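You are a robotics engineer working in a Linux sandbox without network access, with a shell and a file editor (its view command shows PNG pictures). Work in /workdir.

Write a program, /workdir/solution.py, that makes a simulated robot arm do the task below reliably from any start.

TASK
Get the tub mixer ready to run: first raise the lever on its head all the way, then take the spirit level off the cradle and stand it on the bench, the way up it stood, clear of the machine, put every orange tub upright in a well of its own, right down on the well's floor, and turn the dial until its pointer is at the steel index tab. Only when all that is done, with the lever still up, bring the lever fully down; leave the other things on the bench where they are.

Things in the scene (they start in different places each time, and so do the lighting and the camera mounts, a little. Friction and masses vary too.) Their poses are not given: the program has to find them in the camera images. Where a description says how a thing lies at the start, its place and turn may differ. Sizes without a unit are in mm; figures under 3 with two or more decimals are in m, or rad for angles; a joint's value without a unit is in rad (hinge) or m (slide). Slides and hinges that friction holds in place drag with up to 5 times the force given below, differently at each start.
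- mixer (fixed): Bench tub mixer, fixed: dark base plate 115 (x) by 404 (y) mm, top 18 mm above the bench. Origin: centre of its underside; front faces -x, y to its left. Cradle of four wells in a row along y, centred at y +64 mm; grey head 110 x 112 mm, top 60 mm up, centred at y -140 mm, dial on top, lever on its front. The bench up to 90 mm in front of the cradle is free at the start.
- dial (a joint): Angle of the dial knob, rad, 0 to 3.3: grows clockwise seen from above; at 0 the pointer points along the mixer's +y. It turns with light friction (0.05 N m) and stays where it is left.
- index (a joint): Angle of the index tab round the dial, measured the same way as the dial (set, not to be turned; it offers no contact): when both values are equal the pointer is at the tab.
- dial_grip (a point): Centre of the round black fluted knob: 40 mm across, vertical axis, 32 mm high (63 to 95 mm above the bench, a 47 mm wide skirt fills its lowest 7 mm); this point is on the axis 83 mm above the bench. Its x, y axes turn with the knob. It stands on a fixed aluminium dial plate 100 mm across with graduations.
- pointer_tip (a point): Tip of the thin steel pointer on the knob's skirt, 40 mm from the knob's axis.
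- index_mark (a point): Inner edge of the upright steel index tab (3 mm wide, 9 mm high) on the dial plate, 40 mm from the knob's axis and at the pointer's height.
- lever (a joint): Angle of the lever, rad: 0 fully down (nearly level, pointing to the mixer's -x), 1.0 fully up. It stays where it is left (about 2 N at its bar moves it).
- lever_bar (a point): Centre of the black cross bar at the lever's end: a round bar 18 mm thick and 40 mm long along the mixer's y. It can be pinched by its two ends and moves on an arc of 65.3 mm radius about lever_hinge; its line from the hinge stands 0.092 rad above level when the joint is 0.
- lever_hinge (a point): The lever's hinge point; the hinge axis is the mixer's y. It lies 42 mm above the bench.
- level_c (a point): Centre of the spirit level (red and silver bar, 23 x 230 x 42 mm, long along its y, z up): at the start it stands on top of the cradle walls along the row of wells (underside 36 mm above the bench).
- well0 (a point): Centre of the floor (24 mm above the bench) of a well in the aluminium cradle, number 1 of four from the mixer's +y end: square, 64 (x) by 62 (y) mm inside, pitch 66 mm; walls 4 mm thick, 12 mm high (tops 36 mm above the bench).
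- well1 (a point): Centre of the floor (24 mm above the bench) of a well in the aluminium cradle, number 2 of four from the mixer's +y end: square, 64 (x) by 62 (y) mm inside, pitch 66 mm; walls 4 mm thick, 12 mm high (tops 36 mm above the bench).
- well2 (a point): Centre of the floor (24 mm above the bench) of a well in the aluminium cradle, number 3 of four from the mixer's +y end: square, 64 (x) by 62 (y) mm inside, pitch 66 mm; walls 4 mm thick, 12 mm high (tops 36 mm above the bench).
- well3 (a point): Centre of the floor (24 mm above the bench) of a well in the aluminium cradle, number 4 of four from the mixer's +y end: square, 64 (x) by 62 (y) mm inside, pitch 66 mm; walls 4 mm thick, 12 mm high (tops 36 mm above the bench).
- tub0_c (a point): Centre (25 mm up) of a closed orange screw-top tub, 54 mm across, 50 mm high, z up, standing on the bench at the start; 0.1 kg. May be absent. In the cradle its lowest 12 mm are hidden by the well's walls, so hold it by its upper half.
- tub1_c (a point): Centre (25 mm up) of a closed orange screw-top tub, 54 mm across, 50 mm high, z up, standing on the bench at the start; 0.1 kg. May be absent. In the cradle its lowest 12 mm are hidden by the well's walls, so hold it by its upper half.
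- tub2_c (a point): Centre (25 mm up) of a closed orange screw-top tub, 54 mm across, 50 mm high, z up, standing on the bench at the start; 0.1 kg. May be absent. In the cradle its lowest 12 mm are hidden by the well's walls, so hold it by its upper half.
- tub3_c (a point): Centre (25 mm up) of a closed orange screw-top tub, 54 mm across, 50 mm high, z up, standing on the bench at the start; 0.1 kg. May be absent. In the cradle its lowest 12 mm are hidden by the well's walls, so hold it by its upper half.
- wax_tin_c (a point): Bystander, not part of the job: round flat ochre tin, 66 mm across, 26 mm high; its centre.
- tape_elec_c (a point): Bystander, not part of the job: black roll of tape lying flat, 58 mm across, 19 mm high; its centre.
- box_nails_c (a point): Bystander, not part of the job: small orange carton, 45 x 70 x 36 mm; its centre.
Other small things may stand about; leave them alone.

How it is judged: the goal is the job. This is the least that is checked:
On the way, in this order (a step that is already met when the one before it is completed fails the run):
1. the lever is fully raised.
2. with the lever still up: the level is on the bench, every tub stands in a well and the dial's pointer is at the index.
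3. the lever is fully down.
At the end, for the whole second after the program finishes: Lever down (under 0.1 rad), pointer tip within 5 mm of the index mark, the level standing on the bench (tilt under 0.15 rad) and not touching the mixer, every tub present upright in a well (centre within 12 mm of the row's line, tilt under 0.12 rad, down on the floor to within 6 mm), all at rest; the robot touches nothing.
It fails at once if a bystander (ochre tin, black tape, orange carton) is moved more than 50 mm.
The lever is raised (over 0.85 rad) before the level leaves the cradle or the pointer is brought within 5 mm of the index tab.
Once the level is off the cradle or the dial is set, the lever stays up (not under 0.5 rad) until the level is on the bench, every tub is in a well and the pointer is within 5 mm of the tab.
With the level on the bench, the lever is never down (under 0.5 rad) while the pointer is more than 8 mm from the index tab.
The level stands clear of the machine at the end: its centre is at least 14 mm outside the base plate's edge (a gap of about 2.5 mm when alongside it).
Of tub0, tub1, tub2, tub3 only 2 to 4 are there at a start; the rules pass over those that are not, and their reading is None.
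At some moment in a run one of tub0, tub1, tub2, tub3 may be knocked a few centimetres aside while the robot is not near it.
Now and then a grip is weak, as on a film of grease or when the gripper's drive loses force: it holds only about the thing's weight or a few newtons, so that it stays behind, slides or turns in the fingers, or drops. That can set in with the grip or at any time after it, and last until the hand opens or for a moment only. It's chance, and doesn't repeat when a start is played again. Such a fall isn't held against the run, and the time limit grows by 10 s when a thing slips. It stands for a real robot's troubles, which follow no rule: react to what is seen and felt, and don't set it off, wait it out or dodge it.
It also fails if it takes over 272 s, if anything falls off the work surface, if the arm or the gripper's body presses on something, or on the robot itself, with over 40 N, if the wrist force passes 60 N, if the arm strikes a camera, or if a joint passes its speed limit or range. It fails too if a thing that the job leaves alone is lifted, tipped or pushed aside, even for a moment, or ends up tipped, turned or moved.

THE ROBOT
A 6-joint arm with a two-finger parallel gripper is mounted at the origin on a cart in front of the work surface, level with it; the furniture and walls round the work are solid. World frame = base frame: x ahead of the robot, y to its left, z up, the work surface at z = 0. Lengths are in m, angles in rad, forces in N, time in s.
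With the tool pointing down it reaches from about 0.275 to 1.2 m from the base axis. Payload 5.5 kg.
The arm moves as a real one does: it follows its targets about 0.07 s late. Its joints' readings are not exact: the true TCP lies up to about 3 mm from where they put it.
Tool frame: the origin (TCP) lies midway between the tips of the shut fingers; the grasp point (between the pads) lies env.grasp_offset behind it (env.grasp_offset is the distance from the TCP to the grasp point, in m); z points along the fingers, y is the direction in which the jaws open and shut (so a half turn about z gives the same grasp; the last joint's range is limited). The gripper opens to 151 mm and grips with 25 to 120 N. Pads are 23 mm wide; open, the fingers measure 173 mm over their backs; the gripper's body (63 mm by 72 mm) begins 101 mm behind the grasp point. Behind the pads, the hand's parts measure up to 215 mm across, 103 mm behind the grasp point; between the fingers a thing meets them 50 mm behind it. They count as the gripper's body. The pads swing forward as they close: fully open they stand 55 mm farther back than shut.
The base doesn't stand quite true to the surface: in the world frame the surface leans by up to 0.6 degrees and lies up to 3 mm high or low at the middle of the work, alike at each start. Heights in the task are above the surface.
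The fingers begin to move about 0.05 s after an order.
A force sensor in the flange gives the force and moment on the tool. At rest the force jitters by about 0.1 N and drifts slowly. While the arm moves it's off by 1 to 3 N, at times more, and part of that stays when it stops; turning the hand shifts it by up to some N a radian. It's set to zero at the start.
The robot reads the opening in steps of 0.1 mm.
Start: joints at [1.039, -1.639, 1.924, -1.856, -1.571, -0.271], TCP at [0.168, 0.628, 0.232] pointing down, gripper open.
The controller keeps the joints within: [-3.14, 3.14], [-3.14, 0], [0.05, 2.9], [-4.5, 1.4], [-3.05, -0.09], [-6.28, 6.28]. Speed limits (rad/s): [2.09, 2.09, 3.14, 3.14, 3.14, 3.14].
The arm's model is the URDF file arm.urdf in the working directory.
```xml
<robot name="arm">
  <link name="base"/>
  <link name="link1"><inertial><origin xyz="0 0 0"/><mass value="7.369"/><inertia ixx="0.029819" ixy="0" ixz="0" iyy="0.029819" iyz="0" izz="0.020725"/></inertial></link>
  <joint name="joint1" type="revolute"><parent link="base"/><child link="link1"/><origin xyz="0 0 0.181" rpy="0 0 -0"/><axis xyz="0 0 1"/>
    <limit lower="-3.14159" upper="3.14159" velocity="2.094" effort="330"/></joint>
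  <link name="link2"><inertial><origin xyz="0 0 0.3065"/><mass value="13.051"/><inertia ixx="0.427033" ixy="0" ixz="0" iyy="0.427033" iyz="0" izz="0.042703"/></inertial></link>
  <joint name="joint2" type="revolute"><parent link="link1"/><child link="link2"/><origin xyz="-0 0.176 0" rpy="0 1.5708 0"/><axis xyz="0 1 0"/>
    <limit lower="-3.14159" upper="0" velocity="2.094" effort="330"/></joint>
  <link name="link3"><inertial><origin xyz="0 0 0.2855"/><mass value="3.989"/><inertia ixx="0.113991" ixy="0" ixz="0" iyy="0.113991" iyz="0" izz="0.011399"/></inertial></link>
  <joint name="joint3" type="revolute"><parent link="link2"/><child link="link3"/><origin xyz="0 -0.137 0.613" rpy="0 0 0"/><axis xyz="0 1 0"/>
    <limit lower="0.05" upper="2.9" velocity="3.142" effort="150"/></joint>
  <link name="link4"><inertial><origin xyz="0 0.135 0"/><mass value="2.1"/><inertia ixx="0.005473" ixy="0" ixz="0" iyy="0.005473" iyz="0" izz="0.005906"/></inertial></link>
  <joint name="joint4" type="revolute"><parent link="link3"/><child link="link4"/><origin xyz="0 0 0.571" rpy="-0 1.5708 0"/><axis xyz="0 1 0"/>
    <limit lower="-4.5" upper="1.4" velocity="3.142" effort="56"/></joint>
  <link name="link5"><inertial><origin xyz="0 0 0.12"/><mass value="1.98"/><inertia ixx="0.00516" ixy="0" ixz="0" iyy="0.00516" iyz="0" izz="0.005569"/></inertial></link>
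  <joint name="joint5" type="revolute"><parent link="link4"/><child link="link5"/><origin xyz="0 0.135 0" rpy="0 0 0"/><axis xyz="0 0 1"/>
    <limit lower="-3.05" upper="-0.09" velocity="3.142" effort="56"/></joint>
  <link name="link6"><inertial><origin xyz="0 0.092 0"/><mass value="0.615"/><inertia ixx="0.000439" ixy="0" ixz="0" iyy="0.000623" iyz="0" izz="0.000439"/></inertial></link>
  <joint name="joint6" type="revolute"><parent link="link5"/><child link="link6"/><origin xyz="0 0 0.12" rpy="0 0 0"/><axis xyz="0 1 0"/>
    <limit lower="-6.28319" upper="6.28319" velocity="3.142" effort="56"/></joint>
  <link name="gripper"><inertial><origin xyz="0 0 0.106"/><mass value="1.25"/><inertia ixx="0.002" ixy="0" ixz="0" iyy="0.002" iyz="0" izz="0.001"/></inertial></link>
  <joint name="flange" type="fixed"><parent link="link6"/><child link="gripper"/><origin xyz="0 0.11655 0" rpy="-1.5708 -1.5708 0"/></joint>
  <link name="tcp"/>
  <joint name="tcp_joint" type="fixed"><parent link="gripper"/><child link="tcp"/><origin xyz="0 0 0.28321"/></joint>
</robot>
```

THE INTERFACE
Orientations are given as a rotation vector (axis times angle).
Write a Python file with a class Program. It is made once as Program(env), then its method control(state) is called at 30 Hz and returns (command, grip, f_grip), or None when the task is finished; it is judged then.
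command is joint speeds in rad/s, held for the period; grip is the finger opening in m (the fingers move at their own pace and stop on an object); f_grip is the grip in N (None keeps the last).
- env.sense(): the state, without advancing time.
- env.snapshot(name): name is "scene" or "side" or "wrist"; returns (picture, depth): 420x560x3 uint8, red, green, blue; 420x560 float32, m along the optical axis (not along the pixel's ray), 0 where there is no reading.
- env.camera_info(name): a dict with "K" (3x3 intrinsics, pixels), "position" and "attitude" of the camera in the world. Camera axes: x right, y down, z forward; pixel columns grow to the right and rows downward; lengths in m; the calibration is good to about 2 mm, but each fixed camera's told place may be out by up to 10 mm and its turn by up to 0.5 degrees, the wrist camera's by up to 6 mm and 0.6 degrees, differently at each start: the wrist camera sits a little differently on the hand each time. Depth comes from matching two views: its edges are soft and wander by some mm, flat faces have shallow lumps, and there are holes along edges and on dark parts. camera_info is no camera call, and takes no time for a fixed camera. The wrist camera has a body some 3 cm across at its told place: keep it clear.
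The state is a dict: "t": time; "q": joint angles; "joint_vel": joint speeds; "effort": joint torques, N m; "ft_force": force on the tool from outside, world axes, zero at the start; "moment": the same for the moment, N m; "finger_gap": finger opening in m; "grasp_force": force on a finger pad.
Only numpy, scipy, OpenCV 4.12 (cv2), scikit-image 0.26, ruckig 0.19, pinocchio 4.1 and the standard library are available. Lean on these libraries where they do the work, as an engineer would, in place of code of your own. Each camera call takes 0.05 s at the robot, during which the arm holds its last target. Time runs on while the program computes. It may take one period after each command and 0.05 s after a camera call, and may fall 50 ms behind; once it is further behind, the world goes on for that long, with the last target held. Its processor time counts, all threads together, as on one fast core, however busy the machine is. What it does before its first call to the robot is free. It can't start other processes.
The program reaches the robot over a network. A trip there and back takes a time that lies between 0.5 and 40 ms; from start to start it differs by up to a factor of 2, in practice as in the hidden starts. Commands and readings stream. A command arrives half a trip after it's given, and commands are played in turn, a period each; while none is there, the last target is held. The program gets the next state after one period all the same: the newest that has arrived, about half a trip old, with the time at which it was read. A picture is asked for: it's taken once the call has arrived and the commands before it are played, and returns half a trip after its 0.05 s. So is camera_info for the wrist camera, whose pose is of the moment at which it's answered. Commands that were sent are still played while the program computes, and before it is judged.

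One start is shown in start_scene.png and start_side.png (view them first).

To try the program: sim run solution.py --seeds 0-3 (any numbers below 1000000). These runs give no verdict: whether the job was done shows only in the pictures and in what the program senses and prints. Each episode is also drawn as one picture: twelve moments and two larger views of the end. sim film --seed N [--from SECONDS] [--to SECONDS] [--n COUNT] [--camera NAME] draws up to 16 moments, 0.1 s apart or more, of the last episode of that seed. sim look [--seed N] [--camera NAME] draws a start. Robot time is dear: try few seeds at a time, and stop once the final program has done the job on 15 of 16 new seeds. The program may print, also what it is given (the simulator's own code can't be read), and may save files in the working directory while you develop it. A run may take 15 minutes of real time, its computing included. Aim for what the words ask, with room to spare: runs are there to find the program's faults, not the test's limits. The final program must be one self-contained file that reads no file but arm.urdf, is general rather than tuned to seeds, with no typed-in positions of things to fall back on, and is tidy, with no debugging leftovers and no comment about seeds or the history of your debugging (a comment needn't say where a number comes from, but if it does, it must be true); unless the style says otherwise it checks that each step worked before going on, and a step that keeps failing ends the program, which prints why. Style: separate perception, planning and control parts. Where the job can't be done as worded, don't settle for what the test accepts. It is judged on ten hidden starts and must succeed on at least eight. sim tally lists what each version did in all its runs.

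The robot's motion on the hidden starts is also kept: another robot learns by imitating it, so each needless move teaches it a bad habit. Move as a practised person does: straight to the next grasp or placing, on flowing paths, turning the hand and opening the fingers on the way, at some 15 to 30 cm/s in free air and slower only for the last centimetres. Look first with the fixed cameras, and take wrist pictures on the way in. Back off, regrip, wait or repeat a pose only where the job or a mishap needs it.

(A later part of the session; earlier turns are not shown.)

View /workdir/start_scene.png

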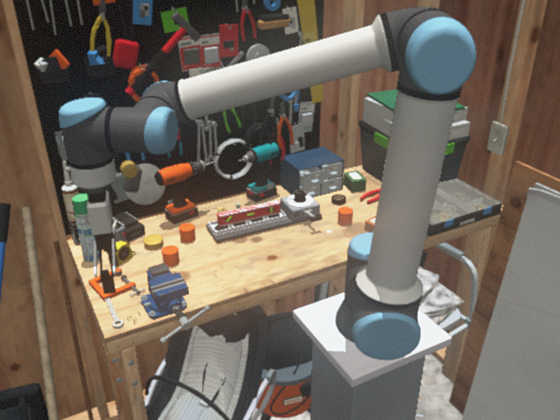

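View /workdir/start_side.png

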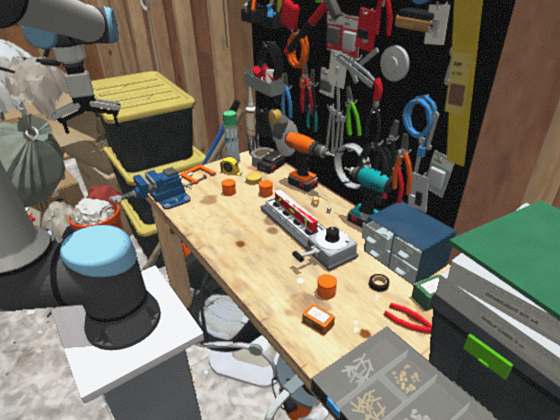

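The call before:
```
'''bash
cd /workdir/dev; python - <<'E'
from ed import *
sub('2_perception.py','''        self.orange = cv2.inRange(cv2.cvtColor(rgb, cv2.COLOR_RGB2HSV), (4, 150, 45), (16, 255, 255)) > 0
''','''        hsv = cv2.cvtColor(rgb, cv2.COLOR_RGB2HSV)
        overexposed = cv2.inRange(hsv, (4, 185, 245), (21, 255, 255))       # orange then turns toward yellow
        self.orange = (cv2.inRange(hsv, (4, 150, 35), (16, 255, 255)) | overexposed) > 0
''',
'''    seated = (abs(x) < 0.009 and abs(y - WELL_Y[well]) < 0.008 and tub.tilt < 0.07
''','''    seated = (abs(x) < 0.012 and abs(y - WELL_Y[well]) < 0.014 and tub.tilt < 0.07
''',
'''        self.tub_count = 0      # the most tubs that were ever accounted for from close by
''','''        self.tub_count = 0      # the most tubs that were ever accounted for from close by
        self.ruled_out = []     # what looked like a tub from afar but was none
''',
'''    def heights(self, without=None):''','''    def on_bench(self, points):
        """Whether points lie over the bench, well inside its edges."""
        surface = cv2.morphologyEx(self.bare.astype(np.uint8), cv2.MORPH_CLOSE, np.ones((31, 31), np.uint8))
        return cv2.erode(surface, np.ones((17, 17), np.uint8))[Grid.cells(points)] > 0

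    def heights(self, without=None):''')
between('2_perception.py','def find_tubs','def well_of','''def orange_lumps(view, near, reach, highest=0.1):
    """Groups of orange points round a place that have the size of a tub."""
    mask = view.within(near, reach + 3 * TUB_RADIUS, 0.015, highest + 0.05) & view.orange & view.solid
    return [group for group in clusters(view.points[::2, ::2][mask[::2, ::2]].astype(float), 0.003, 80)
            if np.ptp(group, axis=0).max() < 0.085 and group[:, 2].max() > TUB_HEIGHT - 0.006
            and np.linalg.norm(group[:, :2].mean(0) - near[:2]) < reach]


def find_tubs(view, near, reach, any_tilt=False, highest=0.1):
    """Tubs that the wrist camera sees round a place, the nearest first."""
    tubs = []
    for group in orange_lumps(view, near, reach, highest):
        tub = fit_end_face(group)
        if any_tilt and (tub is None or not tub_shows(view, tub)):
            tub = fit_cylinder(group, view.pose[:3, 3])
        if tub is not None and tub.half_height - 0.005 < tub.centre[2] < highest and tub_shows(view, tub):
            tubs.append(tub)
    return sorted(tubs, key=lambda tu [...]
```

View /workdir/pics/a.png

```text
seed 1: ran (60.52 s, 0.15 s of it while the program computed)
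  peaks : {'wrist_N': 32.39, 'joint_speed': 0.49}
    TIPPED lid towards [-0.0616022  -0.80960607  0.58373212]
    Trying to put a tub in a well: test tip.
    tub Tub(centre=array([0.38053631, 0.32183243, 0.02475432]), axis=array([-0.05851096, -0.99828057,  0.003517  ]), rough=False) [0.3809858  0.32950147 0.01464886 1.51225157 0.65      ]
    Trying to put a tub in a well: the tub is not in a well yet.
    Trying to put a tub in a well: the tub is not in a well yet.
    Trying to put a tub in a well: the tub is not in a well yet.
    The mixer is ready.
    est [0.0034, -0.0016, 0.0, 0.0043, 0.0017, -0.0008, -0.0085, -0.0023, 0.0071, 0.6117, 0.0998, 0.23] links True filled {0, 1, 2, 3} index 2.7748841772118333 2.76847651962097 lever -0.009999999999999926
1 run
seed 1 drawn, picture: /workdir/pics/film_28_1.png
seed 3: ran (60.14 s, 0.38 s of it while the program computed)
  peaks : {'wrist_N': 27.1, 'joint_speed': 0.41}
    TIPPED lid towards [ 0.04113703 -0.8080141   0.58772524]
    Trying to put a tub in a well: test tip.
    tub Tub(centre=array([0.50029044, 0.19488149, 0.0254146 ]), axis=array([ 0.04888679, -0.99879715,  0.00378574]), rough=False) [0.49991488 0.20255452 0.01530915 1.61970296 0.65      ]
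    Trying to put a tub in a well: the tub is not in a well yet.
    The mixer is ready.
    est [-0.0005, 0.0001, 0.0032, 0.0038, 0.0029, 0.0002, -0.009, -0.0022, 0.0056, 0.5761, -0.0471, 0.0417] links True filled {0, 1, 2, 3} index 2.5314462946067136 2.5428648238437166 lever -0.004999999999999921
1 run
seed 3 drawn, picture: /workdir/pics/film_29_3.png
0.00 inspect_mixer/look_at_mixer/hover/travel/follow [ 492.5 -107.5  190. ] -0.0 zmax 232 F [ 0.8 -3.5 -0.5] 70.0
3.77 inspect_mixer/look_at_mixer/hover/look/hold [ 492.5 -107.5  190. ] -0.0 zmax 190 F [ 0.5 -1.8 -0.5] 70.0
3.81 swing_lever/travel/follow [ 456.8 -191.8   35.1] 0.04 zmax 189 F [ 0. -3. -1.] 70.0
4.99 swing_lever/grip [ 456.8 -191.8   35.1] 0.04 zmax 35 F [-1.9  6.   5.3] 39.0
5.33 swing_lever/follow [ 494.4 -189.5   86.1] 0.04 zmax 87 F [-18.9   1.4   3.3] 38.9
6.69 swing_lever/release [ 494.4 -189.5   86.1] 0.04 zmax 86 F [-16.8   0.1   0.8] 61.3
6.92 move_level/hover/travel/follow [570.2  15.2 125. ] 1.58 zmax 140 F [-1.1 -4.   0.2] 48.0
8.88 move_level/hover/look/hold [570.2  15.2 125. ] 1.58 zmax 125 F [-0.5  0.  -0.7] 48.0
8.91 move_level/travel/follow [570.6  16.8  53.3] 1.58 zmax 125 F [-0.8 -0.4  2.1] 48.0
9.63 move_level/lift_level/grip [570.6  16.8  53.3] 1.58 zmax 53 F [ 2.3 -0.6  1. ] 21.9
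9.93 move_level/lift_level/straight/follow [570.6  16.8  65.3] 1.58 zmax 65 F [ 0.   0.4 -4.8] 21.9
10.27 move_level/lift_level/look/hold [570.6  16.8  65.3] 1.58 zmax 65 F [-0.1 -0.9 -2.6] 21.9
10.30 move_level/touch_down/follow [478.5  13.1  16.8] 1.61 zmax 66 F [-6.1  2.4 12.6] 21.9
11.68 move_level/release [478.5  13.1  16.8] 1.61 zmax 17 F [-3.7  1.9 13.6] 38.8
11.88 load_tub/close_in_on_tub/hover/travel/follow [548.1 226.4 110. ] 1.61 zmax 110 F [-1.5 -2.9  0.4] 76.0
13.38 load_tub/close_in_on_tub/hover/look/hold [548.1 226.4 110. ] 1.61 zmax 110 F [ 0.3  0.3 -0.5] 76.0
13.41 load_tub/travel/follow [548.2 227.3  20.5] 1.61 zmax 110 F [-0.7 -1.   2.9] 76.0
14.26 load_tub/grip [548.2 227.3  20.5] 1.61 zmax 21 F [0.2 0.3 1.7] 52.4
14.56 load_tub/carry_tub/follow [498.  231.1  36.3] 1.61 zmax 59 F [-0.7  0.6 -3.6] 52.4
16.39 load_tub/carry_tub/release [498.  231.1  36.3] 1.61 zmax 36 F [-0.8 -0.9 -1.2] 80.1
16.66 load_tub/carry_tub/hold [498.  231.1  36.3] 1.61 zmax 36 F [-0.7 -0.9  0.8] 90.0
17.32 load_tub/let_go/release [498.  231.1  36.3] 1.61 zmax 36 F [-0.4 -0.8  0.6] 90.0
17.36 load_tub/close_in_on_tub/hover/travel/follow [498.  231.1 110. ] 1.61 zmax 110 F [ 0.8 -2.1  0. ] 76.0
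19.19 load_tub/close_in_on_tub/hover/look/hold [498.  231.1 110. ] 1.61 zmax 110 F [-0.7  0.3 -0.7] 76.0
19.23 load_tub/travel/follow [499.9 202.6  15.3] 1.62 zmax 110 F [-1.  -1.7  2. ] 76.0
20.94 load_tub/grip [499.9 202.6  15.3] 1.62 zmax 15 F [-0.8 -0.4  3.9] 52.4
21.24 load_tub/carry_tub/carry_tub/follow [470.4 192.5  42.3] 1.62 zmax 42 F [-0.1  0.4 -3.8] 52.4
23.77 load_tub/carry_tub/carry_tub/look_in_hand/look/hold [470.4 192.5  42.3] 1.62 zmax 42 F [-0.4  0.1 -2.5] 52.4
23.81 load_tub/carry_tub/carry_tub/touch_down/follow [470.1 192.7  23.8] 1.62 zmax 42 F [-1.5  0.8  7.5] 52.4
24.50 load_tub/let_go/release [470.1 192.7  23.8] 1.62 zmax 24 F [-2.5  0.7 16.5] 64.1
24.67 load_tub/close_in_on_tub/hover/travel/follow [470.1 192.7 110. ] 1.62 zmax 110 F [-0.6  1.1 -4. ] 76.0
26.58 load_tub/close_in_on_tub/hover/look/hold [470.1 192.7 110. ] 1.62 zmax 110 F [-0.5 -0.3 -0.6] 76.0
26.62 load_tub/travel/follow [468.  206.7  19.8] 1.62 zmax 110 F [-1.3  0.3 -2.6] 76.0
27.47 load_tub/grip [468.  206.7  19.8] 1.62 zmax 20 F [-0.3 -0.3  3.1] 52.5
27.77 load_tub/carry_tub/carry_tub/follow [575.  -16.1  78.5] 1.61 zmax 79 F [-1.1  1.  -4.5] 52.4
29.23 load_tub/carry_tub/carry_tub/look_in_hand/look/hold [575.  -16.1  78.5] 1.61 zmax 79 F [-0.4 -0.6 -1.9] 52.4
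29.27 load_tub/carry_tub/carry_tub/seat_tub/touch_down/follow [575.  -16.4  44.6] 1.61 zmax 78 F [-1.8  0.2 10.9] 52.4
30.16 load_tub/let_go/release [575.  -16.4  44.6] 1.61 zmax 45 F [-2.4  0.2 13.3] 64.2
30.32 load_tub/close_in_on_tub/hover/travel/follow [ 439. -282.  110.] 1.61 zmax 117 F [-0.   1.7  1.9] 76.0
32.04 load_tub/close_in_on_tub/hover/look/hold [ 439. -282.  110.] 1.61 zmax 110 F [-0.9 -0.6 -0.3] 76.0
32.08 load_tub/travel/follow [ 429.6 -287.8   20.3] 1.61 zmax 110 F [-0.8 -0.1  1.9] 76.0
32.90 load_tub/grip [ 429.6 -287.8   20.3] 1.61 zmax 20 F [0.1 0.4 3.3] 52.5
33.20 load_tub/carry_tub/carry_tub/follow [577.6 -82.1  78.4] 1.61 zmax 158 F [-0.3 -0.4 -3.8] 52.4
35.10 load_tub/carry_tub/carry_tub/look_in_hand/look/hold [577.6 -82.1  78.4] 1.61 zmax 78 F [-0.7  0.1 -1.4] 52.4
35.13 load_tub/carry_tub/carry_tub/seat_tub/touch_down/follow [577.6 -82.7  44.8] 1.61 zmax 78 F [-1.9  0.9 10.7] 52.5
36.05 load_tub/let_go/release [577.6 -82.7  44.8] 1.61 zmax 45 F [-2.   0.8 13.5] 64.2
36.22 load_tub/close_in_on_tub/hover/travel/follow [517.3 320.2 109.3] 1.91 zmax 138 F [ 0.5 -0.7 -2.8] 76.0
38.43 load_tub/close_in_on_tub/hover/look/hold [517.3 320.2 109.3] 1.91 zmax 109 F [-0.9  0.4 -0.7] 76.0
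38.47 load_tub/travel/follow [517.4 320.3  20.6] 1.91 zmax 109 F [-1.8 -0.6  2.2] 76.0
39.26 load_tub/grip [517.4 320.3  20.6] 1.91 zmax 21 F [-0.4  0.8  2.5] 52.5
39.56 load_tub/carry_tub/carry_tub/follow [572.3  49.8  78.5] 1.61 zmax 78 F [-1.8  0.2 -3.8] 52.4
41.12 load_tub/carry_tub/carry_tub/look_in_hand/look/hold [572.3  49.8  78.5] 1.61 zmax 78 F [-0.5 -0.3 -1.2] 52.4
41.16 load_tub/carry_tub/carry_tub/seat_tub/touch_down/follow [571.9  50.5  44.7] 1.61 zmax 78 F [-2.2 -0.1 11.1] 52.4
42.08 load_tub/let_go/release [571.9  50.5  44.7] 1.61 zmax 45 F [-2.3 -0.2 13.9] 64.2
42.24 load_tub/close_in_on_tub/hover/travel/follow [447.6 375.8 110.1] 1.61 zmax 110 F [ 1.5 -3.1  0.3] 76.0
44.20 load_tub/close_in_on_tub/hover/look/hold [447.6 375.8 110.1] 1.61 zmax 110 F [-0.9  0.6 -0.8] 76.0
44.23 load_tub/travel/follow [447.3 377.2  20.3] 1.61 zmax 110 F [-0.7 -0.5 -2.1] 76.0
45.02 load_tub/grip [447.3 377.2  20.3] 1.61 zmax 20 F [-0.   0.3  1.9] 52.4
45.32 load_tub/carry_tub/carry_tub/follow [569.7 115.8  78.5] 1.61 zmax 78 F [-0.4 -0.5 -3.5] 52.4
46.92 load_tub/carry_tub/carry_tub/look_in_hand/look/hold [569.7 115.8  78.5] 1.61 zmax 78 F [ 0.  -0.3 -1.7] 52.4
46.95 load_tub/carry_tub/carry_tub/seat_tub/touch_down/follow [569.1 116.3  44.7] 1.61 zmax 78 F [-3.3  0.2 10.7] 52.4
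47.87 load_tub/let_go/release [569.1 116.3  44.7] 1.61 zmax 45 F [-2.   0.3 12.5] 64.1
48.03 set_dial/travel/follow [ 581.9 -187.    73.5] 1.84 zmax 136 F [-0.3  0.9 -2.8] 60.0
50.19 set_dial/grip [ 582.  -186.9   73.5] 1.84 zmax 74 F [17.2 11.4 10.6] 37.6
50.49 set_dial/straight/follow [ 582.1 -186.8   74. ] 0.04 zmax 74 F [6.2 4.9 2.5] 37.6
52.23 set_dial/look/hold [ 582.1 -186.8   74. ] 0.04 zmax 74 F [0.3 4.7 3.7] 37.6
52.26 set_dial/release [ 582.1 -186.8   74. ] 0.04 zmax 74 F [ 2.6  4.2 -6.3] 49.2
52.48 check_work/move_level/hover/travel/follow [480.8  13.8 125. ] 1.63 zmax 129 F [ 2.1 -3.5 -0.4] 48.0
54.47 check_work/move_level/hover/look/hold [480.8  13.8 125. ] 1.63 zmax 125 F [-0.8  0.6 -0.2] 48.0
54.50 swing_lever/travel/follow [ 491.7 -190.8   84.6] 0.04 zmax 148 F [ 0.5 -2.4  2.4] 70.0
56.42 swing_lever/grip [ 491.6 -190.6   84.8] 0.04 zmax 85 F [-11.5  16.5  27.3] 39.2
56.76 swing_lever/follow [ 456.  -191.3   30.4] 0.04 zmax 85 F [-8.4  4.6 20.4] 39.1
57.86 swing_lever/release [ 456.  -191.3   30.4] 0.04 zmax 30 F [-11.5   7.7  28.7] 61.5
58.09 straight/follow [ 456.  -191.3   90.4] 0.04 zmax 90 F [-0.  -1.8 -3.1] 70.0
58.77  [ 456.  -191.3   90.4] 0.04 zmax 90 F [ 0.2 -1.3 -0.4] 70.0
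```

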